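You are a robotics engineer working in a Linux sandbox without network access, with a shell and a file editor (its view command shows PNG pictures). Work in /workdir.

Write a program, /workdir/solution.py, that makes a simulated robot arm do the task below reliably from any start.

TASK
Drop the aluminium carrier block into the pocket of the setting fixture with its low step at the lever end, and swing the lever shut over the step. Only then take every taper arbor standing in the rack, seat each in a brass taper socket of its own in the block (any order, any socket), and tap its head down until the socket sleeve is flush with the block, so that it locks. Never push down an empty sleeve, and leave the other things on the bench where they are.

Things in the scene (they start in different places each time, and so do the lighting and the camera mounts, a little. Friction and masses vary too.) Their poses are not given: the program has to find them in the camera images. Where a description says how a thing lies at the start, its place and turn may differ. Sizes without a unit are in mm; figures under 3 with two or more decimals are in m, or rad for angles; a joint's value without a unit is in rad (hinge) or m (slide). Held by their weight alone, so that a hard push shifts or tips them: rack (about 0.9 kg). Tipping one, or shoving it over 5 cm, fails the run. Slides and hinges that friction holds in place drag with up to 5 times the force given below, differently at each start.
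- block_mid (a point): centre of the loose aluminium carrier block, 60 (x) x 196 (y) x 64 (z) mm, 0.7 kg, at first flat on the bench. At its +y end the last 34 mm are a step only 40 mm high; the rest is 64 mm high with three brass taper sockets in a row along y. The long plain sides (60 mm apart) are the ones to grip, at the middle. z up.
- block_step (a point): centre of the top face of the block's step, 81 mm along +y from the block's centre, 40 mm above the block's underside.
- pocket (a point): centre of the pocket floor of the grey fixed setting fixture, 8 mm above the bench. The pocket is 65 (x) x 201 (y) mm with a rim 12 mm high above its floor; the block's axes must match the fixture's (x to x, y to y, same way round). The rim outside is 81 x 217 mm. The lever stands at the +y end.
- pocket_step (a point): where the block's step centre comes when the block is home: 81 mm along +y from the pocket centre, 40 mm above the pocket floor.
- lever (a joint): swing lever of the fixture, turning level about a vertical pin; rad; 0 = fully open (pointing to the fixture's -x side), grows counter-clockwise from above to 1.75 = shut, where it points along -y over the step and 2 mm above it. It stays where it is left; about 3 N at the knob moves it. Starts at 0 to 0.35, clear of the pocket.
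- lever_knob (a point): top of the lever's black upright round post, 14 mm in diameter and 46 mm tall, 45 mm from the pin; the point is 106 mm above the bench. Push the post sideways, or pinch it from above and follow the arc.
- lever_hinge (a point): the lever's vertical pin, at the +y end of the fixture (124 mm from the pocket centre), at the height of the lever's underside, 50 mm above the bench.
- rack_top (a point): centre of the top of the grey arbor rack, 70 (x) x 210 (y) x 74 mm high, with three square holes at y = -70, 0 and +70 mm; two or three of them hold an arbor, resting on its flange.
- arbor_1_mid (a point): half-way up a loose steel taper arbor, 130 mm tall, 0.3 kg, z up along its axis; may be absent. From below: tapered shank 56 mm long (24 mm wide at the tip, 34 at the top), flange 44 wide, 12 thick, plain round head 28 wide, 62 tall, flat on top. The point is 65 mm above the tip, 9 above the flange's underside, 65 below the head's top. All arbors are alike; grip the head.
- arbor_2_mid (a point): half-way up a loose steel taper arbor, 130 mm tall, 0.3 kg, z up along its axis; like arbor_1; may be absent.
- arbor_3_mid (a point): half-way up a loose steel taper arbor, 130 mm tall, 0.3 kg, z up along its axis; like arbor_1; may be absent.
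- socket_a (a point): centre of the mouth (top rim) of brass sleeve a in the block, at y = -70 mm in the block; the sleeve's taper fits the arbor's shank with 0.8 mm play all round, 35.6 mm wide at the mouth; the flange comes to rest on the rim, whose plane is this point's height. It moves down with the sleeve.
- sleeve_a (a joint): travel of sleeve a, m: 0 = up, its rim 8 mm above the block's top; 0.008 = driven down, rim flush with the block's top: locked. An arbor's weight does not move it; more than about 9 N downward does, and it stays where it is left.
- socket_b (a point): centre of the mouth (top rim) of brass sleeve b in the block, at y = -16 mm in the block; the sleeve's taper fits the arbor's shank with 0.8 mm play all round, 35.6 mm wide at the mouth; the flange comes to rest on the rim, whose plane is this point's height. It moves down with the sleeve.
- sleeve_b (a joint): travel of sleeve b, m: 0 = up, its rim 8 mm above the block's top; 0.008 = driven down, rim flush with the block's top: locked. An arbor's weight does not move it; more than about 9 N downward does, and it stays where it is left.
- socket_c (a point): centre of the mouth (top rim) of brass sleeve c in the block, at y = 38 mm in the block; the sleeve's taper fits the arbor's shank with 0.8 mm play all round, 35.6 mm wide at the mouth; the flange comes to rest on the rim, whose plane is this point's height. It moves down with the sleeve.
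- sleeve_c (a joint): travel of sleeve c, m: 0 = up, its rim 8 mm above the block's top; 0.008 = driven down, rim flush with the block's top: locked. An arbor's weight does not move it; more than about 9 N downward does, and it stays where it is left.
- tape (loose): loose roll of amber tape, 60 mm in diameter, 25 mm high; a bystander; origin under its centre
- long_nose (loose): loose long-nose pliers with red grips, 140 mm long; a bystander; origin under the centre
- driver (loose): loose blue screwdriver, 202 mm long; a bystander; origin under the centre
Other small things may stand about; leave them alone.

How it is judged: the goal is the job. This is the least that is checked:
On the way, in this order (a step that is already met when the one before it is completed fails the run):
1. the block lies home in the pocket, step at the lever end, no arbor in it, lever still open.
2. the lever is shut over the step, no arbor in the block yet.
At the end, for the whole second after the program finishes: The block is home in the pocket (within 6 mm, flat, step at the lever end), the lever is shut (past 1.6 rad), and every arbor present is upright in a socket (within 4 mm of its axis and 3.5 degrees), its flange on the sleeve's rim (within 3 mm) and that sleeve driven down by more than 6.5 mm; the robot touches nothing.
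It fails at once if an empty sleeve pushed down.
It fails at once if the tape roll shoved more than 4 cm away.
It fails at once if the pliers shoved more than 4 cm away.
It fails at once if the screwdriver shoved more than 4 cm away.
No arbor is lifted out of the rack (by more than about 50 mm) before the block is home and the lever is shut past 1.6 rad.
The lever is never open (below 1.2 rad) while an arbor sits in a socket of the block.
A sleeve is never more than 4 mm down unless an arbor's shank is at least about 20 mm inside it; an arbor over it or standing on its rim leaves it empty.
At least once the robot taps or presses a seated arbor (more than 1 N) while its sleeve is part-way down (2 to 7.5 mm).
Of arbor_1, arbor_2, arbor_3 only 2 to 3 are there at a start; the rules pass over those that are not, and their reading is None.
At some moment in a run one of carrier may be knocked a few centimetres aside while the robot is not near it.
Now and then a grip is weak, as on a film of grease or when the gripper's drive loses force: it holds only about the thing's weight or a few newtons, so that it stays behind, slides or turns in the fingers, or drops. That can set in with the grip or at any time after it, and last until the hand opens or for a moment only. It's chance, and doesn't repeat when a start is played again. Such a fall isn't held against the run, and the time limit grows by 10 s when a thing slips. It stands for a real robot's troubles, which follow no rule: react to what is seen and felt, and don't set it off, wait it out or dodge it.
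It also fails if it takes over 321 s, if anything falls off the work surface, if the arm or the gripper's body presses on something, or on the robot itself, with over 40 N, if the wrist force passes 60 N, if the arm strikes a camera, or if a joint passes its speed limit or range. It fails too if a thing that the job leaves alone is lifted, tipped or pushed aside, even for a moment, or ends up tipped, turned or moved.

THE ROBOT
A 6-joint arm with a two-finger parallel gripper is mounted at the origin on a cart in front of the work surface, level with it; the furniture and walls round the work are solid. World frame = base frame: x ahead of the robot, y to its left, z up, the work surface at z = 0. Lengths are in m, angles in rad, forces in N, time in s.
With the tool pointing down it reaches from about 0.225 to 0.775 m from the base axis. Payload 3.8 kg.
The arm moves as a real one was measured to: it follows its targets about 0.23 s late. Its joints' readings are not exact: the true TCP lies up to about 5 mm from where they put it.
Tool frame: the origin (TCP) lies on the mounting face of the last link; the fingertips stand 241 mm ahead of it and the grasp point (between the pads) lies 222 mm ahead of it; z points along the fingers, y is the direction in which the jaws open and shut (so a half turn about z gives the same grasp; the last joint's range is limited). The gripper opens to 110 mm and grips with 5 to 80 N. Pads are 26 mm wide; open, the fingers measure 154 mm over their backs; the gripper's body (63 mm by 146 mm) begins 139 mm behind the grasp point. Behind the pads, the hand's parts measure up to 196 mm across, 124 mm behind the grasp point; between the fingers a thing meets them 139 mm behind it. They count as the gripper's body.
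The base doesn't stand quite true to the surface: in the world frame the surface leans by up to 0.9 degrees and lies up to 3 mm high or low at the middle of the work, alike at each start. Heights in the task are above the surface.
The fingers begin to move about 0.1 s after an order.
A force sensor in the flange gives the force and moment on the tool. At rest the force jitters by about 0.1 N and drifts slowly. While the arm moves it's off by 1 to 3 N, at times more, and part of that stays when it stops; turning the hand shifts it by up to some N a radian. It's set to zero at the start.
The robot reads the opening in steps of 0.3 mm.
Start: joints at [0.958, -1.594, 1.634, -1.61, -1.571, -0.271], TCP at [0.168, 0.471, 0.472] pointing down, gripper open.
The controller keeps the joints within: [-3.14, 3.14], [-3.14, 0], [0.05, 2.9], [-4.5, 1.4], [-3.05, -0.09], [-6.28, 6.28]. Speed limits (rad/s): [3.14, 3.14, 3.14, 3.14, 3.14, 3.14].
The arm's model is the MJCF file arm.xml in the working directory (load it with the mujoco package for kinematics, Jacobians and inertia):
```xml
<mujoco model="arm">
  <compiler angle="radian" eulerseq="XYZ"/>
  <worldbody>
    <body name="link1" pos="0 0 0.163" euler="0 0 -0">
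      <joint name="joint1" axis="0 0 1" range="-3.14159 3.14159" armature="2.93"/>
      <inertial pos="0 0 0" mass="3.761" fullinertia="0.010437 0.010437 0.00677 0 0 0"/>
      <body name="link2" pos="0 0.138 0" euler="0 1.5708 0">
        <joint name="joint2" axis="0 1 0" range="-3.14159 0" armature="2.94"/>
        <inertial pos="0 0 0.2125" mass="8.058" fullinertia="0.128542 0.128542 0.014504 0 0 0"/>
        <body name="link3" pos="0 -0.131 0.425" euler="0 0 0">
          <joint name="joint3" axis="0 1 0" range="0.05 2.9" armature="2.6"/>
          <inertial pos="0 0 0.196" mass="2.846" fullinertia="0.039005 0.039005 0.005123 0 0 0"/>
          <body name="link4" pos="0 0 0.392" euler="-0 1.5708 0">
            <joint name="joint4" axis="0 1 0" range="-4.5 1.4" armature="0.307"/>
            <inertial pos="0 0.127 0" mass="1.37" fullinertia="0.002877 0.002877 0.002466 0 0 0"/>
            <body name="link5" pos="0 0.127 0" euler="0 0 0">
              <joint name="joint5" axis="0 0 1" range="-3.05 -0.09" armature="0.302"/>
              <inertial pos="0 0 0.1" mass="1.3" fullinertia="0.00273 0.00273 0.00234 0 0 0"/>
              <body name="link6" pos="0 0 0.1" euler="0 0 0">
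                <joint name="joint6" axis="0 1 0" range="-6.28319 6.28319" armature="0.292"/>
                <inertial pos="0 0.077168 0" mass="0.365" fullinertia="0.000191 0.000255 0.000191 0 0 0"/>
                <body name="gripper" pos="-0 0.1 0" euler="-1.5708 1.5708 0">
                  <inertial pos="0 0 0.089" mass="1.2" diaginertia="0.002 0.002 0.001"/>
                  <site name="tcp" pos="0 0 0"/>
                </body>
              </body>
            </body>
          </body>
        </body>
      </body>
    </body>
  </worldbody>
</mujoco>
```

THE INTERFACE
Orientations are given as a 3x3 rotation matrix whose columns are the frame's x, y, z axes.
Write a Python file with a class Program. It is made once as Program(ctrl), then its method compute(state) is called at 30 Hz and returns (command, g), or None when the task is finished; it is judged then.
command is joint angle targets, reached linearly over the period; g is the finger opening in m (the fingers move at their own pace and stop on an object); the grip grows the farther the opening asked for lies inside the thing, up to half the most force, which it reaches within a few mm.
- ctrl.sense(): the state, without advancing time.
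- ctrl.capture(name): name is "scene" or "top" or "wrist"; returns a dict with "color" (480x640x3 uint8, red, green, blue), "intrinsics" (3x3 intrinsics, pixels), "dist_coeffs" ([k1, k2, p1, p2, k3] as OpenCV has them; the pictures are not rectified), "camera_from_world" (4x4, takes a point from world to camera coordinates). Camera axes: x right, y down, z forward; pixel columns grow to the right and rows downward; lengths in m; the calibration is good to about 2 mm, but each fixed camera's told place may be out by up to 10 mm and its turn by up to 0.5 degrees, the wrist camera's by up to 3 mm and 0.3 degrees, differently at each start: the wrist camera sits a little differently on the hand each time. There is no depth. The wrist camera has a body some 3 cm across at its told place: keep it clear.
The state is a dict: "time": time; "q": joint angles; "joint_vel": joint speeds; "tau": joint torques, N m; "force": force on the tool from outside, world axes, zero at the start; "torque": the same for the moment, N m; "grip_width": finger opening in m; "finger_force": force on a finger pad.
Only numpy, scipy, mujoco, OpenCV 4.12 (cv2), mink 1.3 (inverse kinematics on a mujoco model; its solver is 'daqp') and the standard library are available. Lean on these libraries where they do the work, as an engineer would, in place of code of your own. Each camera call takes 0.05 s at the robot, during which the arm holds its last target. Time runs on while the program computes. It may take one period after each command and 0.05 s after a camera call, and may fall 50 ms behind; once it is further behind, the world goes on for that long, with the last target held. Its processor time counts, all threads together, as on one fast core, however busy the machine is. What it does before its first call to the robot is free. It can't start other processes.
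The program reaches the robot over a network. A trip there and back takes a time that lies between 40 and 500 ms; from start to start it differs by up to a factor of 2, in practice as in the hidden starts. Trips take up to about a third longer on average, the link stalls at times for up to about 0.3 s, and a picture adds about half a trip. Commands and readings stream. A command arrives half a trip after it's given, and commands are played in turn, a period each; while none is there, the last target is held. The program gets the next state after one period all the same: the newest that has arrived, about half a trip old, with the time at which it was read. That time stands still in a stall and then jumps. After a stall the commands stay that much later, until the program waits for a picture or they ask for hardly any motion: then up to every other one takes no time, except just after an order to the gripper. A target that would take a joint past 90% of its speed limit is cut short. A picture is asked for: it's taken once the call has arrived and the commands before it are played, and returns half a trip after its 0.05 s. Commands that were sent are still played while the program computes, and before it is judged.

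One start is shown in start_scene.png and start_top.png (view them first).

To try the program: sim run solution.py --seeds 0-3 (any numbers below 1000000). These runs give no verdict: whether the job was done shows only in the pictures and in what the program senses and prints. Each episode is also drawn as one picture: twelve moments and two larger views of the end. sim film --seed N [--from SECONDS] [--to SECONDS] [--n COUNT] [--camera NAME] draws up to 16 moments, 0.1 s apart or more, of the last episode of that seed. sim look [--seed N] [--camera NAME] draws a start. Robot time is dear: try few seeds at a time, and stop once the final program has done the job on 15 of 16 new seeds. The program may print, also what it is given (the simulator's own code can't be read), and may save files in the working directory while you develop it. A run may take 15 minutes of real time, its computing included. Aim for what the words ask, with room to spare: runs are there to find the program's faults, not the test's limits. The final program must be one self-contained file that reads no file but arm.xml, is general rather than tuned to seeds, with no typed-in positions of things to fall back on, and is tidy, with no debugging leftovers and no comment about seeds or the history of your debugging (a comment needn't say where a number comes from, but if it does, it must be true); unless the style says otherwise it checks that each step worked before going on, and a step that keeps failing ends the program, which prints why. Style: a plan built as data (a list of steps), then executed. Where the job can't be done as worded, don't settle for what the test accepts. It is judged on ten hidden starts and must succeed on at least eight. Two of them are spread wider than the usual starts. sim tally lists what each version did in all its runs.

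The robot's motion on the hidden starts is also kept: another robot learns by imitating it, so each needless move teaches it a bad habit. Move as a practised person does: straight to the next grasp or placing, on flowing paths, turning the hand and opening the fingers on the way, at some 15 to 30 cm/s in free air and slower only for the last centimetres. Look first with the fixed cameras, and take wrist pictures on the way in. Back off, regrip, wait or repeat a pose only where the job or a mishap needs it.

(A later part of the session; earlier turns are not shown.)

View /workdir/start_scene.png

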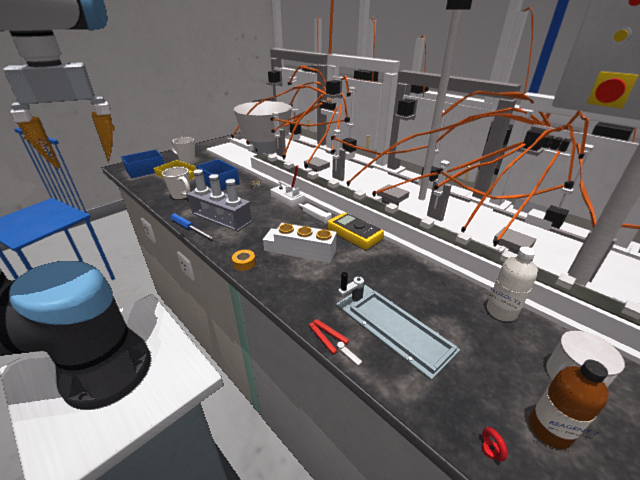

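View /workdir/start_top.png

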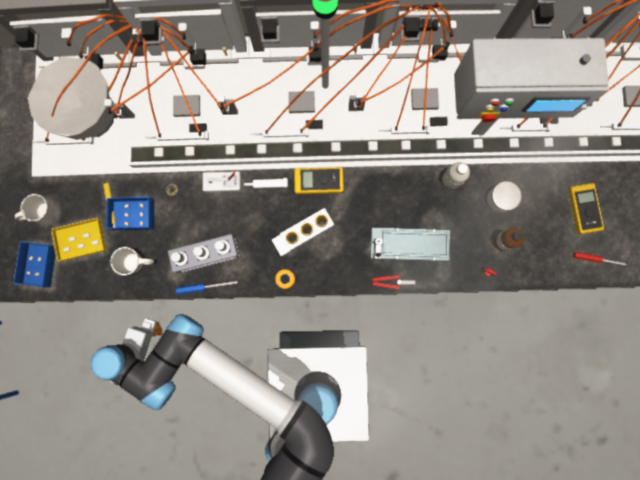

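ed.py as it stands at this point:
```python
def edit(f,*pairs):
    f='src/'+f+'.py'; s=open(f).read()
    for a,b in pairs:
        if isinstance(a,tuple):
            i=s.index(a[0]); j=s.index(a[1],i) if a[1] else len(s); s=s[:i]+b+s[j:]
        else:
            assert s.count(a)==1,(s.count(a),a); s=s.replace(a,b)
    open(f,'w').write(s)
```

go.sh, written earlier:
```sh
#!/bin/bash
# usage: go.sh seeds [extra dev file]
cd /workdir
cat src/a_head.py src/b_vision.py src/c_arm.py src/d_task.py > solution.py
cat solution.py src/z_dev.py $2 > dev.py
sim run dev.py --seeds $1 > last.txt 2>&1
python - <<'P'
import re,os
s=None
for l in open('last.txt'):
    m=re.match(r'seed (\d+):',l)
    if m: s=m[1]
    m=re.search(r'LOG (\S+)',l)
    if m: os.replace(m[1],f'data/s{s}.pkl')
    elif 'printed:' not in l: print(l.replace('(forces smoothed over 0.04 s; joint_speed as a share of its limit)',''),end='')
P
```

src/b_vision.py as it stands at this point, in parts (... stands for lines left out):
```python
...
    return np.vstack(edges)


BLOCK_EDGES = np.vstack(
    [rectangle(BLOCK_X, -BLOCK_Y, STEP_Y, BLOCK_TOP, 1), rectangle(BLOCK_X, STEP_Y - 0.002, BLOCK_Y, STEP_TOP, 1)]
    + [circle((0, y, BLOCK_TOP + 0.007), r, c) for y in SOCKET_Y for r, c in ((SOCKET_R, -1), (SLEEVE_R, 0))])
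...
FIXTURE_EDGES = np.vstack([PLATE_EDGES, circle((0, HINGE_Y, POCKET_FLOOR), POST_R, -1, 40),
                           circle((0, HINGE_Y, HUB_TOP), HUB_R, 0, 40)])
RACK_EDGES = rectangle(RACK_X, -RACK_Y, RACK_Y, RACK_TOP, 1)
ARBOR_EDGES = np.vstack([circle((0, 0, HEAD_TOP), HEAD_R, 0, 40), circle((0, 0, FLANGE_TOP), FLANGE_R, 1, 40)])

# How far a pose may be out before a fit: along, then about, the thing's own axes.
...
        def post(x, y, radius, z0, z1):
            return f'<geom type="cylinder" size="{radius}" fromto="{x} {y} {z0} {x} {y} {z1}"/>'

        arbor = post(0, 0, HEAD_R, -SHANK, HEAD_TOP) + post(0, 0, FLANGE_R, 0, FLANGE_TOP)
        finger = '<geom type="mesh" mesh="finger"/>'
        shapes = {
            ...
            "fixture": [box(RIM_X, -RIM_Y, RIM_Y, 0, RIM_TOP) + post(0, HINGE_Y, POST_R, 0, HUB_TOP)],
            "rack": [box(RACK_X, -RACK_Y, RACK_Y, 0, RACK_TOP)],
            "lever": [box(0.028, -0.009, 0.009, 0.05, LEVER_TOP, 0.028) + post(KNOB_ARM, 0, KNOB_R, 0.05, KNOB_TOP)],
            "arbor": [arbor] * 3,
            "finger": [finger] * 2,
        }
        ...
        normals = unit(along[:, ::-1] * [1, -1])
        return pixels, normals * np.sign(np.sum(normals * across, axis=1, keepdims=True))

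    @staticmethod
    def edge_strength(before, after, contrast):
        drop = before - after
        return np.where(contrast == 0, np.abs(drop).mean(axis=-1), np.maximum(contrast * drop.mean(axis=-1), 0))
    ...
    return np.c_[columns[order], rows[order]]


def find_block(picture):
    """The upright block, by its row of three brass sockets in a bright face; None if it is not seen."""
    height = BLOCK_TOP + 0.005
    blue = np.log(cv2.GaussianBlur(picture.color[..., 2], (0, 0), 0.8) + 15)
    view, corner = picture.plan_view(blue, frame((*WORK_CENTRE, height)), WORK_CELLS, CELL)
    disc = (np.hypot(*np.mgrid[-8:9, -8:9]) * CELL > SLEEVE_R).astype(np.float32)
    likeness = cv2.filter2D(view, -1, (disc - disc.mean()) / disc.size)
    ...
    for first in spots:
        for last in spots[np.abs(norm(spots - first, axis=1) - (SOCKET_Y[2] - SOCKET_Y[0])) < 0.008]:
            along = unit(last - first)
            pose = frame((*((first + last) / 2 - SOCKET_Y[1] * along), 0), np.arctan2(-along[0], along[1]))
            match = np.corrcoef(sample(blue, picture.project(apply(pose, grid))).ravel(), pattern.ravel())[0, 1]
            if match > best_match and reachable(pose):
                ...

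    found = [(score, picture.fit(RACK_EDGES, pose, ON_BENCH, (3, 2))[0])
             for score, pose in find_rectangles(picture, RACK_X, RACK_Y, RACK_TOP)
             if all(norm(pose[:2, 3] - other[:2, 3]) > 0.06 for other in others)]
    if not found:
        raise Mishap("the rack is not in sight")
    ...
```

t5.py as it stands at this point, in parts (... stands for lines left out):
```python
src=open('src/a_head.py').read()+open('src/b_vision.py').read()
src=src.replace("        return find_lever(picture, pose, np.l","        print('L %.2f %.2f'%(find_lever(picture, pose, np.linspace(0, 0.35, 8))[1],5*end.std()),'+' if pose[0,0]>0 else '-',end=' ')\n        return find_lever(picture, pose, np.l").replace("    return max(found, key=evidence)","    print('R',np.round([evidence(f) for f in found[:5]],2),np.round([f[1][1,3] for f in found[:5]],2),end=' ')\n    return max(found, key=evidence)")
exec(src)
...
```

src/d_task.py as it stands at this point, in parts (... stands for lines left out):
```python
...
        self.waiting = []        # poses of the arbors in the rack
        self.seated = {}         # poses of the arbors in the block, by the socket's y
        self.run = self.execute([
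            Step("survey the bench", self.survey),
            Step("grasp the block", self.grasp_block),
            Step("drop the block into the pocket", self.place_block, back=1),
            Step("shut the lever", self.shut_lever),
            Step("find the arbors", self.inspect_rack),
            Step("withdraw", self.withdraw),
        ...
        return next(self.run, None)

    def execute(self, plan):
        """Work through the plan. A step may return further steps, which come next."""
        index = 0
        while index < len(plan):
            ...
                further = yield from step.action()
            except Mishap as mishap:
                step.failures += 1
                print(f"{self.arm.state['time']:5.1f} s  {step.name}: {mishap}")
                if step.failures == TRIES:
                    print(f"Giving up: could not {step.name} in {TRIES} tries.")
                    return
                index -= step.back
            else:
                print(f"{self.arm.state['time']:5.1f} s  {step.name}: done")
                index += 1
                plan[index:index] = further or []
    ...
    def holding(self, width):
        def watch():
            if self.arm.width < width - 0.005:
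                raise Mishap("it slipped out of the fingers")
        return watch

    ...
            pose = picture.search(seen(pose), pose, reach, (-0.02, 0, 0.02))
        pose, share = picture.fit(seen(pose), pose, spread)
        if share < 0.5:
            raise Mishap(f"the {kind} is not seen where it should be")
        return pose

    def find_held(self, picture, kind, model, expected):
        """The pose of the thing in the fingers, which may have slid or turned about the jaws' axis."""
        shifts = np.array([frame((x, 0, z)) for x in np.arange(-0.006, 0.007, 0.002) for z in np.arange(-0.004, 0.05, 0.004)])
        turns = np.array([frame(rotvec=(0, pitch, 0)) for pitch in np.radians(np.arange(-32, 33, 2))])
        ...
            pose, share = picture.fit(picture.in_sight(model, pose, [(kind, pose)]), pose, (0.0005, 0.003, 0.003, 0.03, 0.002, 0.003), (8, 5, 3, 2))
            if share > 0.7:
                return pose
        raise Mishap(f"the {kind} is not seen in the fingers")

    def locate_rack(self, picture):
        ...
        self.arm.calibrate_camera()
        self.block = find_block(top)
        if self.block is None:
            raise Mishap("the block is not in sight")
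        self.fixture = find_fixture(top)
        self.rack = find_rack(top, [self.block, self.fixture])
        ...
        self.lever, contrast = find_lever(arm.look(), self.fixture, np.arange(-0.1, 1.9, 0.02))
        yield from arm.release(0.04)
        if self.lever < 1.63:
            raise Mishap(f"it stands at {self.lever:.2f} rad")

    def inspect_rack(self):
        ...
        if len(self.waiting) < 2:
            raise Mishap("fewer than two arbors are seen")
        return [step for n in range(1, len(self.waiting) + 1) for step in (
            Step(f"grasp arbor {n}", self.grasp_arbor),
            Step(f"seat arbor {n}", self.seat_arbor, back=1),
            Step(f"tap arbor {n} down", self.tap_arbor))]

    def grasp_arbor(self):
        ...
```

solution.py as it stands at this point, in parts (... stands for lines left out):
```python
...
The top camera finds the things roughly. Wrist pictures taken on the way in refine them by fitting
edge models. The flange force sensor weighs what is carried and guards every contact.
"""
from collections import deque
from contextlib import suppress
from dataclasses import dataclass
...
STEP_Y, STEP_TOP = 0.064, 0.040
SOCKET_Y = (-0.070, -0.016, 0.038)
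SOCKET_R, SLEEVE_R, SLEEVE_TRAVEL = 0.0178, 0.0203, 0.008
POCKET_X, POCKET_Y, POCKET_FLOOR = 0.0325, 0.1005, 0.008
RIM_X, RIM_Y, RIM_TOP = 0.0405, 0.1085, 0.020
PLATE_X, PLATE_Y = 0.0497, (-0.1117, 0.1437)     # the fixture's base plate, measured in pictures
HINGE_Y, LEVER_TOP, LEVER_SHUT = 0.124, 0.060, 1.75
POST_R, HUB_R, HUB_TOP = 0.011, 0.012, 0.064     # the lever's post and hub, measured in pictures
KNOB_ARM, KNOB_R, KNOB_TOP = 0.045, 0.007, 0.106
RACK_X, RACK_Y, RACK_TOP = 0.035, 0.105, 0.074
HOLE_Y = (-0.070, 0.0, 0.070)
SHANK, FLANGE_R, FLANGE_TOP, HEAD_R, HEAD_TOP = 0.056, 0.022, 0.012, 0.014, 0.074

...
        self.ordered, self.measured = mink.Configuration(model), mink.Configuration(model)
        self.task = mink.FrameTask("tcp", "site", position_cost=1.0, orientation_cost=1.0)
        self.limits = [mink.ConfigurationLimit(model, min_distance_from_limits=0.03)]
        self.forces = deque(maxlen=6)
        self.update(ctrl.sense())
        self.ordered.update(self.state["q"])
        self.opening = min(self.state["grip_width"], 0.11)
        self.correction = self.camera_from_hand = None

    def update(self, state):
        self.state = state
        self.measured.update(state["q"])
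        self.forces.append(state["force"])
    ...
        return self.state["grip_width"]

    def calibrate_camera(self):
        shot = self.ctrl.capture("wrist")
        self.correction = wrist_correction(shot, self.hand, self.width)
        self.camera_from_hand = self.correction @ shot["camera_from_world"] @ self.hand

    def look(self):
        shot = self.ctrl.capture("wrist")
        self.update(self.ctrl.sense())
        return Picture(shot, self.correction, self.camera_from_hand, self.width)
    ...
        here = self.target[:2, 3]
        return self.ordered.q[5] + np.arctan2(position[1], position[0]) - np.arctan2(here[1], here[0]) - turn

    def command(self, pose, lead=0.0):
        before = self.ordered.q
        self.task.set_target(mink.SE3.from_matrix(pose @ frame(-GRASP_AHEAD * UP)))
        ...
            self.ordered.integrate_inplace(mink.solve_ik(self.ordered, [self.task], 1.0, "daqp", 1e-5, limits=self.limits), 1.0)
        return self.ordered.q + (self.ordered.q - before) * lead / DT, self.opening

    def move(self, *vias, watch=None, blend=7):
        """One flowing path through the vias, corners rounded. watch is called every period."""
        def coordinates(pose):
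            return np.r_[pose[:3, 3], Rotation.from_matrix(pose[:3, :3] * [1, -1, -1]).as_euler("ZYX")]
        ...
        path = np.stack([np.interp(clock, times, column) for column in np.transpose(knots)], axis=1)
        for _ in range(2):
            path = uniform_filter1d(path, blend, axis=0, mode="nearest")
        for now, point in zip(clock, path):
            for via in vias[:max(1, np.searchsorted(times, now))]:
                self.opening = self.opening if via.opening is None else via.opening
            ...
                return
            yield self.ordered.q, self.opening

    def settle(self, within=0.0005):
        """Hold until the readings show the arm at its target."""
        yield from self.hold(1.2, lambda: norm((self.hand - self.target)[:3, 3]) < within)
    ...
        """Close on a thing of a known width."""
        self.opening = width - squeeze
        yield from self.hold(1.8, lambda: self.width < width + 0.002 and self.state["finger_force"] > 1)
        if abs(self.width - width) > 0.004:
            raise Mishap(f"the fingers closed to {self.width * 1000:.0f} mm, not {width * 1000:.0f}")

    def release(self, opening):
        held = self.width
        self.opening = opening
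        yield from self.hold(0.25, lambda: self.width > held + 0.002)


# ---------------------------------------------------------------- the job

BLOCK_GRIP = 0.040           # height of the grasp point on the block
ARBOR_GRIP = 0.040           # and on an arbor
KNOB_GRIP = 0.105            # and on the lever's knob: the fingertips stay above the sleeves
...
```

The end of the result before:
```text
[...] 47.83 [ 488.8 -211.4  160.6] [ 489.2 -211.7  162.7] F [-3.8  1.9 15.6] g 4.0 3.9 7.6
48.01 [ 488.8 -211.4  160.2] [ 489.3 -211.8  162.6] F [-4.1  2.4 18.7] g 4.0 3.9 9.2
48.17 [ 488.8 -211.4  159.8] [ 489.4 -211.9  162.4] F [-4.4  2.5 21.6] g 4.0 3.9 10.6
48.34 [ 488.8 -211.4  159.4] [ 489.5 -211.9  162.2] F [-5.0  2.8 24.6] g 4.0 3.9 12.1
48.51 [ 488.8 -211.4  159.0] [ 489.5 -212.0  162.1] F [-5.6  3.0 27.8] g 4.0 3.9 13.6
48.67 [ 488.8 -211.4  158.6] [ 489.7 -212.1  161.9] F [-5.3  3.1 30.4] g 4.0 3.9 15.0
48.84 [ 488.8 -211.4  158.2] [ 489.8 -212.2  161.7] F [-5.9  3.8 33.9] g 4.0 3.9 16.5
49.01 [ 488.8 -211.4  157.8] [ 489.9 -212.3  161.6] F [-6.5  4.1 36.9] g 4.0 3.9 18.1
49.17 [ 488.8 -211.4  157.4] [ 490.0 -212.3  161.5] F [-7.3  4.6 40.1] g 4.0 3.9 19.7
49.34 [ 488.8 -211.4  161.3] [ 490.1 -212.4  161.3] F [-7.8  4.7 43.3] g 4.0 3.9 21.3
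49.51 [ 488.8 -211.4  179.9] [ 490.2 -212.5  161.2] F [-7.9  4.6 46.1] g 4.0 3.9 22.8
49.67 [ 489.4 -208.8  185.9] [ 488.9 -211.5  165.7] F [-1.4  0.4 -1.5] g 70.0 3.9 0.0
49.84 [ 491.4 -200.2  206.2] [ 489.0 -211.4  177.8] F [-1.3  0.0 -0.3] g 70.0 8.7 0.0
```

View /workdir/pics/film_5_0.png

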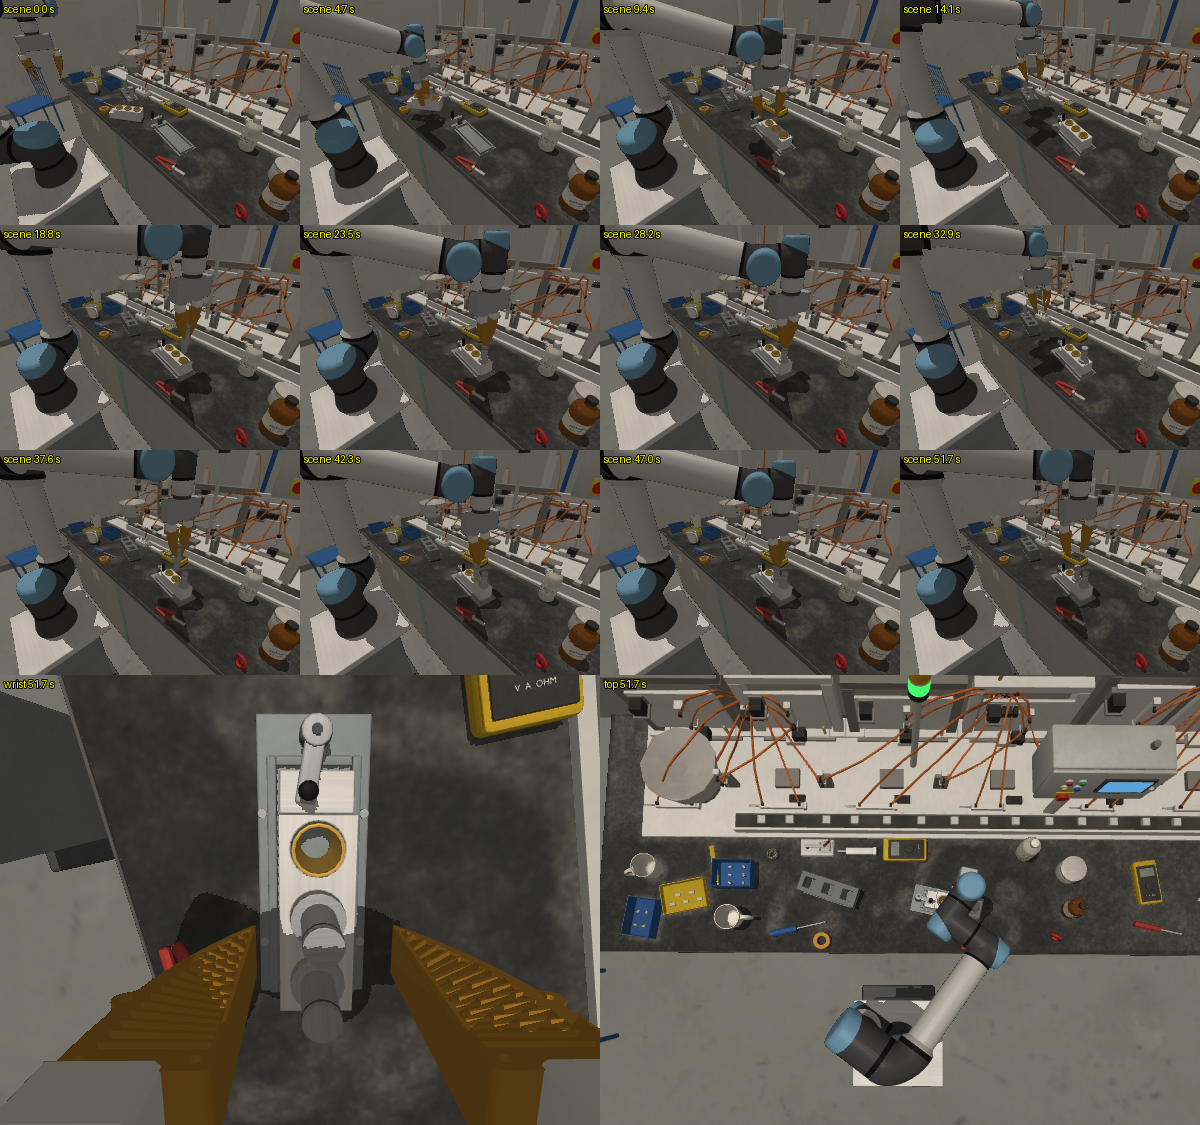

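```bash
cd /workdir; python - <<'E'
from ed import edit
edit('a_head',("import deque","import Counter, deque"),("HOLE_Y = (-0.070, 0.0, 0.070)","HOLE_Y, HOLE_HALF = (-0.070, 0.0, 0.070), 0.0185"),
("POCKET_X, POCKET_Y, POCKET_FLOOR = 0.0325, 0.1005, 0.008\nRIM_X, RIM_Y, RIM_TOP = 0.0405, 0.1085, 0.020","POCKET_FLOOR, RIM_X, RIM_Y, RIM_TOP = 0.008, 0.0405, 0.1085, 0.020"),
("def unit(","def apart(pose, other):\n    \"\"\"The level distance between two poses.\"\"\"\n    return norm((pose - other)[:2, 3])\n\n\ndef unit("))
edit('b_vision',
(("ARBOR_EDGES =","\n\n# How far"),'''HOLE_EDGES = rectangle(HOLE_HALF, -HOLE_HALF, HOLE_HALF, 0, 0)
ARBOR_EDGES = np.vstack([circle(HEAD_TOP * UP, FACETED * HEAD_R, 0, 48),
                         circle(FLANGE_TOP * UP, FACETED * FLANGE_R, 0, 60)])'''),
("BLOCK_EDGES = np",'''def arbor_outline(pose, eye):
    """The outline of an arbor as seen from the side."""
    sight = apply(inv(pose), eye)
    edges = []
    for z0, r0, z1, r1 in ((-SHANK, 0.012, 0, 0.017), (0, FLANGE_R, FLANGE_TOP, FLANGE_R),
                           (FLANGE_TOP, HEAD_R, HEAD_TOP, HEAD_R)):
        for side in np.outer((-FACETED, FACETED), unit(np.cross(UP, sight))):
            edges.append(line(z0 * UP + r0 * side, z1 * UP + r1 * side, side, 0, 0.002))
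    for z, radius in ((-SHANK, 0.012), (0, FLANGE_R), (FLANGE_TOP, FLANGE_R), (HEAD_TOP, HEAD_R)):
        ring = circle(z * UP, FACETED * radius, 0, 40)
        edges.append(ring[ring[:, 6:9] @ sight > radius])
    return np.vstack(edges)


FACETED = 0.985              # an arbor's faceted round parts look this much smaller than they measure
BLOCK_EDGES = np'''),
("UPRIGHT =","FALLEN = (0.01, 0.01, 0.01, 0.1, 0.1, 0.1)\nGRIPPED = (0.0005, 0.003, 0.003, 0.02, 0.002, 0.003)\nUPRIGHT ="),
("def find_block(picture):","def find_block(picture, base=0.0):"),
("    height = BLOCK_TOP + 0.005\n","    height = BLOCK_TOP + 0.005\n"),
("picture.plan_view(blue, frame((*WORK_CENTRE, height))","picture.plan_view(blue, frame((*WORK_CENTRE, base + height))"),
("SOCKET_Y[1] * along), 0)","SOCKET_Y[1] * along), base)"),
("norm(pose[:2, 3] - other[:2, 3]) > 0.06","apart(pose, other) > 0.06"))
open('src/b_vision.py','a').write('''def lying(position, yaw):
    """An arbor on its side, its x axis level and its head towards the yaw."""
    return frame(position, yaw + np.pi / 2) @ frame(rotvec=(np.pi / 2, 0, 0))


def find_fallen_arbor(picture, before, covered):
    """An arbor lying where the bench was darker before, outside the covered outlines; or None."""
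    now, then = (np.log(cv2.GaussianBlur(p.color.min(axis=2), (0, 0), 1.0) + 15) for p in (picture, before))
    gain = np.clip((now - then - np.median(now - then) - 0.1) / 0.25, 0, 1)
    for points in covered:
        cv2.fillConvexPoly(gain, cv2.convexHull(picture.project(points).astype(np.int32)), 0)
    view, corner = picture.plan_view(gain, frame((*WORK_CENTRE, FLANGE_R)), WORK_CELLS, CELL)
    y, x = np.mgrid[-28:29, -28:29] * CELL
    best, best_score = None, 0.3
    for yaw in np.radians(np.arange(0, 180, 6)):
        along, aside = np.abs(x * np.cos(yaw) + y * np.sin(yaw)), np.abs(y * np.cos(yaw) - x * np.sin(yaw))
        bar = (along < (SHANK + HEAD_TOP) / 2) & (aside < 0.010)
        beside = (along < 0.06) & (np.abs(aside - 0.03) < 0.006)
        score = cv2.filter2D(view, -1, bar / bar.sum() - beside / beside.sum())
        for u, v in local_peaks(score, 3, best_score):
            pose = lying(apply(corner, (u * CELL, v * CELL, 0)), yaw)
            if score[v, u] > best_score and reachable(pose):
                best, best_score = pose, score[v, u]
    return best


def fit_fallen_arbor(picture, guess):
    """A lying arbor's pose from a wrist picture; the guess may have its ends the wrong way round."""
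    def seen(pose):
        return picture.in_sight(arbor_outline(pose, picture.eye), pose)

    fits = []
    for turn in np.add.outer((0, np.pi), (-0.16, -0.08, 0, 0.08, 0.16)).ravel():
        pose = lying(guess[:3, 3], yaw_of(guess) - np.pi / 2 + turn)
        pose = picture.search(seen(pose), pose, 0.036)
        fits.append(picture.fit(seen(pose), pose, (0.005, 0.002, 0.005, 0.02, 0.1, 1e-6)))
    pose, share = max(fits, key=lambda fit: fit[1])
    if share < 0.5:
        raise Mishap("the fallen arbor is not seen clearly")
    return pose


''')
edit('c_arm',
(("    def release(","@@"if 0 else None),'''    def release(self, opening):
        self.opening = opening
        yield from self.hold(0.1)

    def holds(self, width):
        return self.opening < width and abs(self.width - width) < 0.006


'''),
("        if abs(self.width - width) > 0.004:","        if not self.holds(width):"),
("    def command(",'''    def reaches(self, pose):
        """Whether the hand can take a pose with the elbow neither stretched nor folded."""
        trial = mink.Configuration(self.ordered.model, self.ordered.q)
        self.task.set_target(mink.SE3.from_matrix(pose @ frame(-GRASP_AHEAD * UP)))
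        for _ in range(30):
            trial.integrate_inplace(mink.solve_ik(trial, [self.task], 1.0, "daqp", 1e-3, limits=self.limits), 0.3)
        return np.allclose(self.hand_of(trial), pose, atol=0.002) and 0.5 < trial.q[2] < 2.55

    def command('''))
E
cat > src/d_task.py <<'E'
# ---------------------------------------------------------------- the job

BLOCK_GRIP = 0.040           # height of the grasp point on the block
ARBOR_GRIP = 0.040           # and on an arbor
KNOB_GRIP = 0.105            # and on the lever's knob: the fingertips stay above the sleeves
MOUTH = BLOCK_TOP + SLEEVE_TRAVEL
VIEW = 0.22                  # height of the grasp point for a look at the whole rack or block
CLEARANCE = 0.022
FINGER_STIFFNESS = 20e3      # N/m: the give that the joint readings do not show
PRESS_STIFFNESS = 10e3       # N/m: arm and fingers together, on the high side
SLEEVE_DRAG, PRESS_LIMIT = 45.0, 52.0
TRIES = 4


@dataclass
class Step:
    """An entry of the plan. After a mishap the remedy runs, and the plan resumes so many steps back."""
    name: str
    action: callable
    remedy: "Step" = None
    back: int = 0


class Program:
    def __init__(self, ctrl):
        self.ctrl = ctrl
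        self.arm = Arm(ctrl)
        self.aside = self.arm.target         # where the arm does not hide the bench
        self.first_view = None
        self.block = self.fixture = self.rack = None
        self.lever = 0.2
        self.racked = []                     # poses of the arbors in the rack
        self.fallen = None                   # pose of an arbor that lies on the bench
        self.seated = {}                     # poses of the arbors in the block, by their socket's y
        self.socket = None                   # the socket being filled
        self.held = None                     # pose of what is held, in the hand's frame
        find_block_again = Step("find the block again", self.find_block_again)
        self.run = self.execute([
            Step("survey the bench", self.survey),
            Step("grasp the block", self.grasp_block, find_block_again),
            Step("drop the block into the pocket", self.place_block, find_block_again, back=1),
            Step("see the block home", self.check_block, find_block_again, back=2),
            Step("shut the lever", self.shut_lever),
            Step("count the arbors", self.plan_arbors),
            Step("withdraw and check the job", self.withdraw),
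        ])

    def compute(self, state):
        self.arm.update(state)
        return next(self.run, None)

    def execute(self, plan):
        """Work through the plan. A step may return further steps, which come next."""
        index, remedy, failures = 0, None, Counter()
        while index < len(plan):
            step = remedy or plan[index]
            try:
                further = yield from step.action()
            except Mishap as mishap:
                print(f"{self.arm.state['time']:5.1f} s  {step.name}: {mishap}")
                failures[step.name] += 1
                if failures[step.name] == TRIES:
                    print(f"Giving up: could not {step.name} in {TRIES} tries: {mishap}.")
                    return
                remedy = remedy or step.remedy
                index -= step.back
                continue
            print(f"{self.arm.state['time']:5.1f} s  {step.name}: done")
            if remedy:
                remedy = None
            else:
                index += 1
                plan[index:index] = further or []

    # ---- what is known of the bench

    @property
    def pocket(self):
        return self.fixture @ frame(POCKET_FLOOR * UP)

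    def block_is_home(self):
        error = inv(self.pocket) @ self.block
        return norm(error[:2, 3]) < 0.006 and error[2, 3] < 0.005 and abs(yaw_of(error)) < 0.05 and tilt_of(error) < 0.04

    def arbors(self):
        return [*self.racked, *self.seated.values()]

    def things(self, but=None):
        known = [("block", self.block), ("fixture", self.fixture), ("lever", lever_pose(self.fixture, self.lever)),
                 ("rack", self.rack), *(("arbor", pose) for pose in self.arbors())]
        return [(kind, pose) for kind, pose in known if kind != but]

    # ---- paths

    def across(self, thing, point):
        """The hand pointing down at a point of a thing, jaws along the thing's x, turned as little as possible."""
        return hand_down(apply(thing, point), nearest_turn(yaw_of(thing) + np.pi / 2, yaw_of(self.arm.target)))

    def over_to(self, goal, hang=TIP, radius=0.05, opening=None):
        """Vias up and across to above a goal, for a load of some radius that hangs below the grasp point."""
        start = self.arm.target
        path = np.linspace(start[:2, 3], goal[:2, 3], 60)
        tops = [(apply(lever_pose(self.fixture, self.lever), (KNOB_ARM, 0, KNOB_TOP)), KNOB_R),
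                *((apply(pose, HEAD_TOP * UP), FLANGE_R) for pose in self.arbors())]
        in_the_way = [top[2] for top, size in tops if norm(path - top[:2], axis=1).min() < radius + size + 0.012]
        height = max([POCKET_FLOOR + MOUTH, *in_the_way]) + CLEARANCE + hang
        up, over = (raised(pose, max(height - pose[2, 3], 0)) for pose in (start, goal))
        return [Via(up), Via(over, opening=opening)]

    def carry(self, width, *vias, blend=7):
        """Move with a thing in the fingers; stop if it is lost."""
        yield from self.arm.move(*vias, abort=lambda: not self.arm.holds(width), blend=blend)
        if not self.arm.holds(width):
            raise Mishap("it slipped out of the fingers")

    def look_from(self, view, opening=0.08):
        yield from self.arm.move(*self.over_to(view, opening=opening))
        return self.arm.look()

    # ---- reading wrist pictures

    def refine(self, picture, kind, pose, reach, spread=STANDING, held=()):
        """A thing's pose, searched for within some reach of a guess."""
        def seen(at):
            return picture.in_sight(EDGES[kind], at, [*self.things(but=kind), (kind, at), *held])

        if reach:
            pose = picture.search(seen(pose), pose, reach, (-0.02, 0, 0.02))
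        pose, share = picture.fit(seen(pose), pose, spread)
        if share < 0.5:
            raise Mishap(f"the {kind} is not seen where it should be")
        return pose

    def locate_held(self, picture, kind):
        """The pose of the thing in the fingers, which may have slid or turned about the jaws' axis."""
        def seen(at):
            if kind == "arbor" and abs(self.held[2, 2]) < 0.85:
                return picture.in_sight(arbor_outline(at, picture.eye), at, [(kind, at)])
            return picture.in_sight(EDGES[kind], at, [(kind, at)])

        def fitted(guess):
            return picture.fit(seen(guess), guess, GRIPPED, (8, 5, 3, 2))

        pose, share = fitted(picture.hand @ self.held)
        if share < 0.7:
            shifts = np.array([frame((x, 0, z)) for x in np.arange(-0.012, 0.013, 0.002)
                               for z in np.arange(-0.004, 0.05, 0.003)])
            guesses = []
            for pitch in np.radians(np.arange(-36, 37, 3)):
                turned = frame(rotvec=(0, pitch, 0)) @ self.held
                middle, candidates = picture.hand @ frame(0.02 * UP) @ turned, picture.hand @ shifts @ turned
                scores = picture.scores(seen(middle), middle, candidates, 3.0)
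                guesses.append((scores.max(), candidates[scores.argmax()]))
            guesses.sort(key=lambda guess: -guess[0])
            other, other_share = max((fitted(guess) for _, guess in guesses[:8]), key=lambda fit: fit[1])
            if other_share > share + 0.15:
                pose, share = other, other_share
        if share < 0.45:
            raise Mishap(f"the {kind} is not seen in the fingers")
        self.held = inv(picture.hand) @ pose
        return pose

    def locate_block(self, picture):
        """Find the loose block, which may have been knocked aside or have fallen onto something."""
        def fitted(guess, spread):
            return picture.fit(picture.in_sight(BLOCK_EDGES, guess, [("block", guess)]), guess, spread, (10, 6, 4, 3, 2))

        guess = find_block(picture)
        pose, share = fitted(self.block if guess is None else guess, STANDING)
        if share < 0.7:
            guesses = [find_block(picture, base) for base in (0, 0.015, 0.03, 0.05)]
            guesses.append(picture.search(picture.in_sight(BLOCK_EDGES, self.block), self.block, 0.05, (-0.2, -0.1, 0, 0.1, 0.2)))
            fits = [fitted(fitted(guess, FALLEN)[0], FALLEN) for guess in guesses if guess is not None]
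            pose, share = max([(pose, share), *fits], key=lambda fit: fit[1])
        if share < 0.5:
            raise Mishap("the block is not seen standing upright")
        self.block = pose

    def standing_arbors(self, picture, places):
        """For each place, the pose of the arbor that stands there, or None."""
        found = []
        for place in places:
            model = picture.in_sight(ARBOR_EDGES, place, [("arbor", pose) for pose in places])
            pose, share = picture.fit(model, picture.search(model, place, 0.004, step=0.001), UPRIGHT, (3, 2))
            found.append(pose if share > 0.42 else None)
        return found

    def locate_rack(self, picture):
        self.rack = self.refine(picture, "rack", self.rack, 0.026)
        return [self.rack @ frame((0, y, RACK_TOP)) for y in HOLE_Y]

    def inspect_rack(self):
        picture = yield from self.look_from(self.across(self.rack, VIEW * UP))
        self.racked = [pose for pose in self.standing_arbors(picture, self.locate_rack(picture)) if pose is not None]

    def inspect_sockets(self):
        """Look whether an arbor has fallen into a free socket."""
        picture = yield from self.look_from(self.across(self.block, VIEW * UP))
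        self.block = self.refine(picture, "block", self.block, 0.006)
        for sunk in (0, SLEEVE_TRAVEL / 2, SLEEVE_TRAVEL):
            places = [self.block @ frame((0, y, MOUTH - sunk)) for y in SOCKET_Y]
            for y, pose in zip(SOCKET_Y, self.standing_arbors(picture, places)):
                if pose is not None and y not in self.seated:
                    self.socket, self.seated[y] = y, pose
                    return

    def inspect_bench(self):
        """Look from above for an arbor lying on the bench."""
        top = yield from self.look_from_above()
        covered = [apply(self.block, BLOCK_EDGES[:, :3]), apply(self.rack, RACK_EDGES[:, :3])]
        self.fallen = find_fallen_arbor(top, self.first_view, covered)

    def look_from_above(self):
        yield from self.arm.move(*self.over_to(self.aside))
        return Picture(self.ctrl.capture("top"))

    # ---- the block

    def survey(self):
        top = self.first_view = Picture(self.ctrl.capture("top"))
        self.arm.calibrate_camera()
        self.block = find_block(top)
        if self.block is None:
            raise Mishap("the block is not in sight")
        self.fixture = find_fixture(top)
        self.rack = find_rack(top, [self.block, self.fixture])
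        self.racked = [self.rack @ frame((0, y, RACK_TOP)) for y in HOLE_Y]      # full until counted
        yield from self.arm.hold(DT)

    def grasp_block(self):
        arm = self.arm
        if self.held is not None:
            return
        view = self.across(self.block, 0.19 * UP)
        turn = nearest_turn(yaw_of(view) - yaw_of(arm.target), 0) + yaw_of(inv(self.block) @ self.fixture)
        if abs(arm.last_joint_at(self.fixture[:3, 3], turn)) > 4.4:
            view = view @ frame(yaw=np.pi)
        picture = yield from self.look_from(view, 0.10)
        self.locate_block(picture)
        if self.block_is_home():
            return
        if apart(self.rack, self.block) < 0.22:
            with suppress(Mishap):
                self.racked = self.locate_rack(picture)
        grips = [(self.across(self.block, (0, shift, height)), opening) for shift in (0, -0.012, 0.012, -0.024)
                 for height in (BLOCK_GRIP, 0.050, 0.060) for opening in (0.076, 0.067)]
        grasp, opening = max(grips, key=lambda grip: min(SOLIDS.room(*grip, self.things(but="block")), 0.002))
        above = raised(grasp, 0.11 if apart(grasp, view) < 0.02 else 0.13)
        yield from arm.move(Via(above, opening=opening), Via(raised(grasp, 0.02)), Via(grasp, 0.12))
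        yield from arm.grip(2 * BLOCK_X)
        self.held = inv(grasp) @ self.block

    def place_block(self):
        arm, width, radius = self.arm, 2 * BLOCK_X, np.hypot(BLOCK_X, BLOCK_Y)
        if self.held is None:
            return

        def aim(reach, spread):
            picture = arm.look()
            self.block = self.locate_held(picture, "block")
            self.fixture = self.refine(picture, "fixture", self.fixture, reach, spread)
            return self.pocket @ inv(self.held)

        # Come in from the robot's side, where the block does not hide the fixture from the camera.
        home = self.pocket @ inv(self.held)
        side = np.sign(-home[:2, 1] @ home[:2, 3])
        view = hand_down(apply(self.fixture, (0, np.mean(PLATE_Y), 0)), yaw_of(home)) @ frame((-0.035, 0.014 + side * 0.125, 0))
        yield from self.carry(width, *self.over_to(view, self.held[2, 3], radius))
        home = aim(0.026, STANDING)
        yield from self.carry(width, *self.over_to(home, home[2, 3] - self.pocket[2, 3], radius), Via(raised(home, 0.024)))
        home = aim(0, KNOWN)
        yield from self.carry(width, Via(raised(home, 0.018), SLOW), Via(raised(home, 0.003), 0.04), blend=4)
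        yield from arm.release(0.072)
        self.block, self.held = self.pocket, None

    def find_block_again(self):
        arm = self.arm
        if arm.holds(2 * BLOCK_X):
            return
        self.held = None
        yield from arm.release(0.076)
        picture = yield from self.look_from(hand_down((*arm.hand[:2, 3], VIEW), yaw_of(arm.target)), 0.11)
        with suppress(Mishap):
            return self.locate_block(picture)
        block = find_block((yield from self.look_from_above()))
        if block is None:
            raise Mishap("the block is not seen standing upright")
        self.block = block

    # ---- the lever

    def at_knob(self, angle):
        """The hand round the knob; it turns part of the way with the lever and ends square to the block."""
        knob = apply(lever_pose(self.fixture, angle), (KNOB_ARM, 0, KNOB_GRIP))
        return hand_down(knob, nearest_turn(yaw_of(self.fixture) + np.pi / 2 + 0.6 * (angle - LEVER_SHUT), yaw_of(self.arm.target)))

    def read_lever(self, picture):
        self.lever, _ = find_lever(picture, self.fixture, np.arange(-0.1, 1.95, 0.02))

    def check_block(self):
        picture = yield from self.look_from(raised(self.at_knob(self.lever), 0.045), 0.072)
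        self.fixture = self.refine(picture, "fixture", self.fixture, 0.004, KNOWN)
        self.block = self.refine(picture, "block", self.block, 0.006)
        self.read_lever(picture)
        if not self.block_is_home():
            raise Mishap("it does not lie flat in the pocket")

    def shut_lever(self):
        arm = self.arm
        yield from arm.move(Via(self.at_knob(self.lever), 0.15, 0.034), blend=5)
        arm.opening = 2 * KNOB_R + 0.002
        give = 0.003 / KNOB_ARM              # play in the fingers and the arm's own give
        yield from arm.move(*(Via(self.at_knob(angle), 0.08) for angle in np.linspace(self.lever, LEVER_SHUT + give, 12)[1:]))
        yield from arm.release(0.04)
        self.read_lever(arm.look())
        if self.lever < 1.65:
            raise Mishap(f"it stands at {self.lever:.2f} rad")

    # ---- the arbors

    def plan_arbors(self):
        yield from self.inspect_rack()
        self.arbor_count = len(self.racked)
        if self.arbor_count < 2:
            raise Mishap("fewer than two are seen")
        find_again = Step("find the arbor again", self.find_arbor_again)
        return [step for n in range(1, self.arbor_count + 1) for step in (
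            Step(f"grasp arbor {n}", self.grasp_arbor, find_again),
            Step(f"seat arbor {n}", self.seat_arbor, find_again, back=1),
            Step(f"tap arbor {n} down", self.tap_arbor, find_again, back=2))]

    def grasp_arbor(self):
        if self.held is not None or self.socket is not None:
            return
        if self.fallen is not None:
            return (yield from self.grasp_fallen_arbor())
        self.racked.sort(key=lambda pose: apart(pose, self.block))
        grasp = self.across(self.racked[0], ARBOR_GRIP * UP)
        yield from self.arm.move(*self.over_to(grasp, opening=0.05), Via(raised(grasp, 0.02)), Via(grasp, 0.12))
        yield from self.arm.grip(2 * HEAD_R)
        self.held = inv(grasp) @ self.racked.pop(0)

    def grasp_fallen_arbor(self):
        """Grip the head aslant, so that the hand can stand the arbor up by leaning the other way."""
        arm = self.arm
        yaw = yaw_of(self.fallen) - np.pi / 2
        picture = yield from self.look_from(hand_down((*self.fallen[:2, 3], 0.15), nearest_turn(yaw, yaw_of(arm.target))), 0.11)
        arbor = self.fallen = fit_fallen_arbor(picture, self.fallen)
        level = hand_down(apply(arbor, 0.046 * UP) + 0.005 * UP, yaw_of(arbor) - np.pi / 2)
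        grasp = self.roomiest([level @ frame(rotvec=(0, -lean, 0)) for lean in np.radians((45, 35, 25, 15))], 0.042)
        before = grasp @ frame(-0.05 * UP)
        yield from arm.move(*self.over_to(before, opening=0.042), Via(before), Via(grasp, SLOW))
        yield from arm.grip(2 * HEAD_R)
        self.held, self.fallen = inv(grasp) @ arbor, None

    def roomiest(self, hands, opening):
        """The first of some leaning hand poses that has room and is within reach, or else the least cramped."""
        rooms = [min(SOLIDS.room(hand, opening, self.things()), 0.004) for hand in hands]
        for room, hand in sorted(zip(rooms, hands), key=lambda option: -option[0]):
            flange = apply(hand, -GRASP_AHEAD * UP)
            if room > -0.003 and norm(flange[:2]) < REACH[1] - 0.06 and self.arm.reaches(hand):
                return hand
        raise Mishap("there is no room for the hand")

    def seat_arbor(self):
        arm, width = self.arm, 2 * HEAD_R
        if self.held is None:
            return
        # The socket farthest from the rack comes first, so that no arbor is carried over another.
        socket = max((y for y in SOCKET_Y if y not in self.seated), key=lambda y: apart(self.block @ frame((0, y, 0)), self.rack))
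        mouth = (0, socket, MOUTH)
        if abs(self.held[2, 2]) > 0.95:
            home = raised(self.across(self.block, mouth), self.held[2, 3])
        else:
            hands = [self.block @ frame(mouth, spin) @ inv(self.held) for spin in np.radians(np.arange(0, 360, 20))]
            home = self.roomiest(sorted(hands, key=lambda hand: abs(norm(apply(hand, -GRASP_AHEAD * UP)[:2]) - 0.45)), 0.04)
        yield from self.carry(width, *self.over_to(home, ARBOR_GRIP + SHANK, 0.017))
        picture = arm.look()
        arbor = self.locate_held(picture, "arbor")
        if abs(self.held[2, 2]) > 0.95:
            self.block = self.refine(picture, "block", self.block, 0.006, held=[("arbor", arbor)])
        seat = frame(apply(self.block, mouth), yaw_of(arbor))
        home = seat @ inv(self.held)
        yield from self.carry(width, Via(raised(home, SHANK + 0.012), 0.15), Via(raised(home, 0.015), 0.15), Via(raised(home, 0.001), SLOW))
        yield from arm.release(0.04)
        if abs(self.held[2, 2]) <= 0.95:
            yield from arm.move(Via(home @ frame(-0.06 * UP)), Via(raised(home, 0.09)))
        self.socket, self.seated[socket], self.held = socket, seat, None

    def tap_arbor(self):
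        """Drive the head down with the shut fingertips until the force rises above the sleeve's drag."""
        arm = self.arm
        touch = self.across(self.block, (0, self.socket, MOUTH + HEAD_TOP + TIP))
        yield from arm.move(Via(raised(touch, 0.010)), blend=5)
        arm.opening = 0.004
        yield from arm.hold(0.1)
        arm.trace.clear()
        depth = SLEEVE_TRAVEL + 0.0035
        for _ in range(10):
            yield from arm.move(Via(raised(touch, -depth), 0.04), blend=4, lead=0.0)
            yield from arm.settle()
            heights, forces = np.transpose(arm.trace)
            forces -= np.median(forces[heights > touch[2, 3] + 0.002])
            travels = touch[2, 3] - heights - forces / FINGER_STIFFNESS
            force, travel = np.median(forces[-3:]), travels[-1]
            drag = forces[travels > 0.004].min(initial=SLEEVE_DRAG)
            if force < 3 or force > min(drag + 5, SLEEVE_DRAG):
                break
            depth += min(max(0.0015, SLEEVE_TRAVEL + 0.002 - travel), (PRESS_LIMIT - force) / PRESS_STIFFNESS)
        if force <= min(drag + 5, SLEEVE_DRAG) or travel < SLEEVE_TRAVEL - 0.003:
            del self.seated[self.socket]
            self.socket = None
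            raise Mishap(f"the head went down {travel * 1000:.1f} mm under {force:.0f} N")
        self.socket = None

    def find_arbor_again(self):
        """Look in the rack, in the sockets and on the bench, the likeliest place first."""
        arm = self.arm
        if arm.holds(2 * HEAD_R):
            return
        self.held = self.fallen = None
        lost_at = arm.hand
        yield from arm.release(0.05)
        looks = [(apart(lost_at, self.rack), self.inspect_rack), (apart(lost_at, self.block), self.inspect_sockets),
                 (0.11, self.inspect_bench)]
        for _, look in sorted(looks, key=lambda entry: entry[0]):
            yield from look()
            if self.fallen is not None or len(self.arbors()) == self.arbor_count:
                return
        raise Mishap("it is neither in the rack nor in a socket, nor lying free on the bench")

    def withdraw(self):
        picture = yield from self.look_from(self.across(self.block, (0, SOCKET_Y[1], VIEW - 0.01)))
        self.block = self.refine(picture, "block", self.block, 0.006)
        places = [self.block @ frame((0, y, BLOCK_TOP)) for y in self.seated]
        if not self.block_is_home() or any(pose is None for pose in self.standing_arbors(picture, places)):
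            raise Mishap("the block or an arbor is not seen in its place")
E
python - <<'E'
from ed import edit
edit('d_task',("        self.racked = []  ","        self.arbor_count = 0\n        self.racked = []  "))
edit('b_vision',("\n\n# How far",'\nEDGES = {"block": BLOCK_EDGES, "fixture": FIXTURE_EDGES, "rack": RACK_EDGES, "arbor": ARBOR_EDGES}\n\n# How far'),
("HOLE_EDGES = rectangle(HOLE_HALF, -HOLE_HALF, HOLE_HALF, 0, 0)\n",""),
("post(0, 0, HEAD_R, -SHANK, HEAD_TOP) + post(0, 0, FLANGE_R, 0, FLANGE_TOP)","\"\".join(post(0, 0, *part) for part in\n                        ((0.011, -SHANK, 0), (0.96 * FLANGE_R, 0, FLANGE_TOP), (0.96 * HEAD_R, 0, HEAD_TOP)))"),
('[arbor] * 3','[arbor] * 6'))
edit('a_head',("HOLE_Y, HOLE_HALF = (-0.070, 0.0, 0.070), 0.0185","HOLE_Y = (-0.070, 0.0, 0.070)"))
edit('c_arm',
("        self.forces = deque(maxlen=6)\n","        self.trace = deque(maxlen=900)       # recent readings of the hand's height and the upward force\n        self.state = None\n"),
(("        self.state = state","\n    @staticmethod"),'''        fresh = self.state is None or state["time"] > self.state["time"]
        self.state = state
        self.measured.update(state["q"])
        if fresh:
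            self.trace.append((self.hand[2, 3], state["force"][2]))
'''),
(("    @property\n    def force","    @property\n    def width"),""),
("watch=None, blend=7):","abort=lambda: False, blend=7, lead=SERVO_LAG):"),
("corners rounded. watch is called every period.","corners rounded. It brakes to a stop once abort() is true."),
(("        for now, point in zip(clock","    def hold("),'''        tick, pace = 0.0, 1.0
        while tick <= len(path) - 1 and pace > 0:
            for via in vias[:max(1, np.searchsorted(times, clock[int(tick)]))]:
                self.opening = self.opening if via.opening is None else via.opening
            point = np.array([np.interp(tick, range(len(path)), column) for column in path.T])
            pose = frame(point[:3], rotvec=Rotation.from_euler("ZYX", point[3:]).as_rotvec()) @ hand_down(0, 0.0)
            yield self.command(pose, lead)
            if pace < 1 or abort():
                pace -= 0.125
            tick += pace

'''),
(("    def settle(","    def grip("),'''    def settle(self):
        """Hold until the readings have caught up with the commands and the hand no longer rises or sinks."""
        caught_up = self.state["time"] + self.trip + 0.25
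        yield from self.hold(2.0, lambda: self.state["time"] > caught_up
                             and abs(self.trace[-1][0] - self.trace[-4][0]) < 0.0002)

'''),
('''        shot = self.ctrl.capture("wrist")
        self.correction''','''        asked = self.ctrl.sense()["time"]
        shot = self.ctrl.capture("wrist")
        self.trip = (self.ctrl.sense()["time"] - asked - 0.05) / 1.5
        self.correction'''),
("        self.correction = self.camera_from_hand = None\n","        self.correction = self.camera_from_hand = None\n        self.trip = 0.0                      # of the network, there and back\n"))
E
cat >> src/z_dev.py <<'E'
E
time ./go.sh 1-4
```

```text
seed 1: ran (43.56 s, 0.36 s of it while the program computed)
  peaks : {'wrist_N': 25.03, 'joint_speed': 0.61}
     42.1 s  withdraw and check the job: done
seed 2: ran (45.14 s, 0.61 s of it while the program computed)
  peaks : {'wrist_N': 26.2, 'joint_speed': 0.68}
     43.7 s  withdraw and check the job: done
seed 3: stopped at 42.87 s: the force at the wrist passed 60 N (42.87 s, 0.46 s of it while the program computed)
  peaks : {'wrist_N': 60.82, 'joint_speed': 0.61}
seed 4: ran (42.88 s, 0.39 s of it while the program computed)
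  peaks : {'wrist_N': 22.68, 'joint_speed': 0.66}
      5.5 s  drop the block into the pocket: it slipped out of the fingers
     41.4 s  withdraw and check the job: done
seed 1 drawn, picture: /workdir/pics/film_9_1.png
seed 2 drawn, picture: /workdir/pics/film_9_2.png
seed 3 drawn, picture: /workdir/pics/film_9_3.png
seed 4 drawn, picture: /workdir/pics/film_9_4.png
4 run

real	4m4.940s
user	0m0.166s
sys	0m0.033s
```

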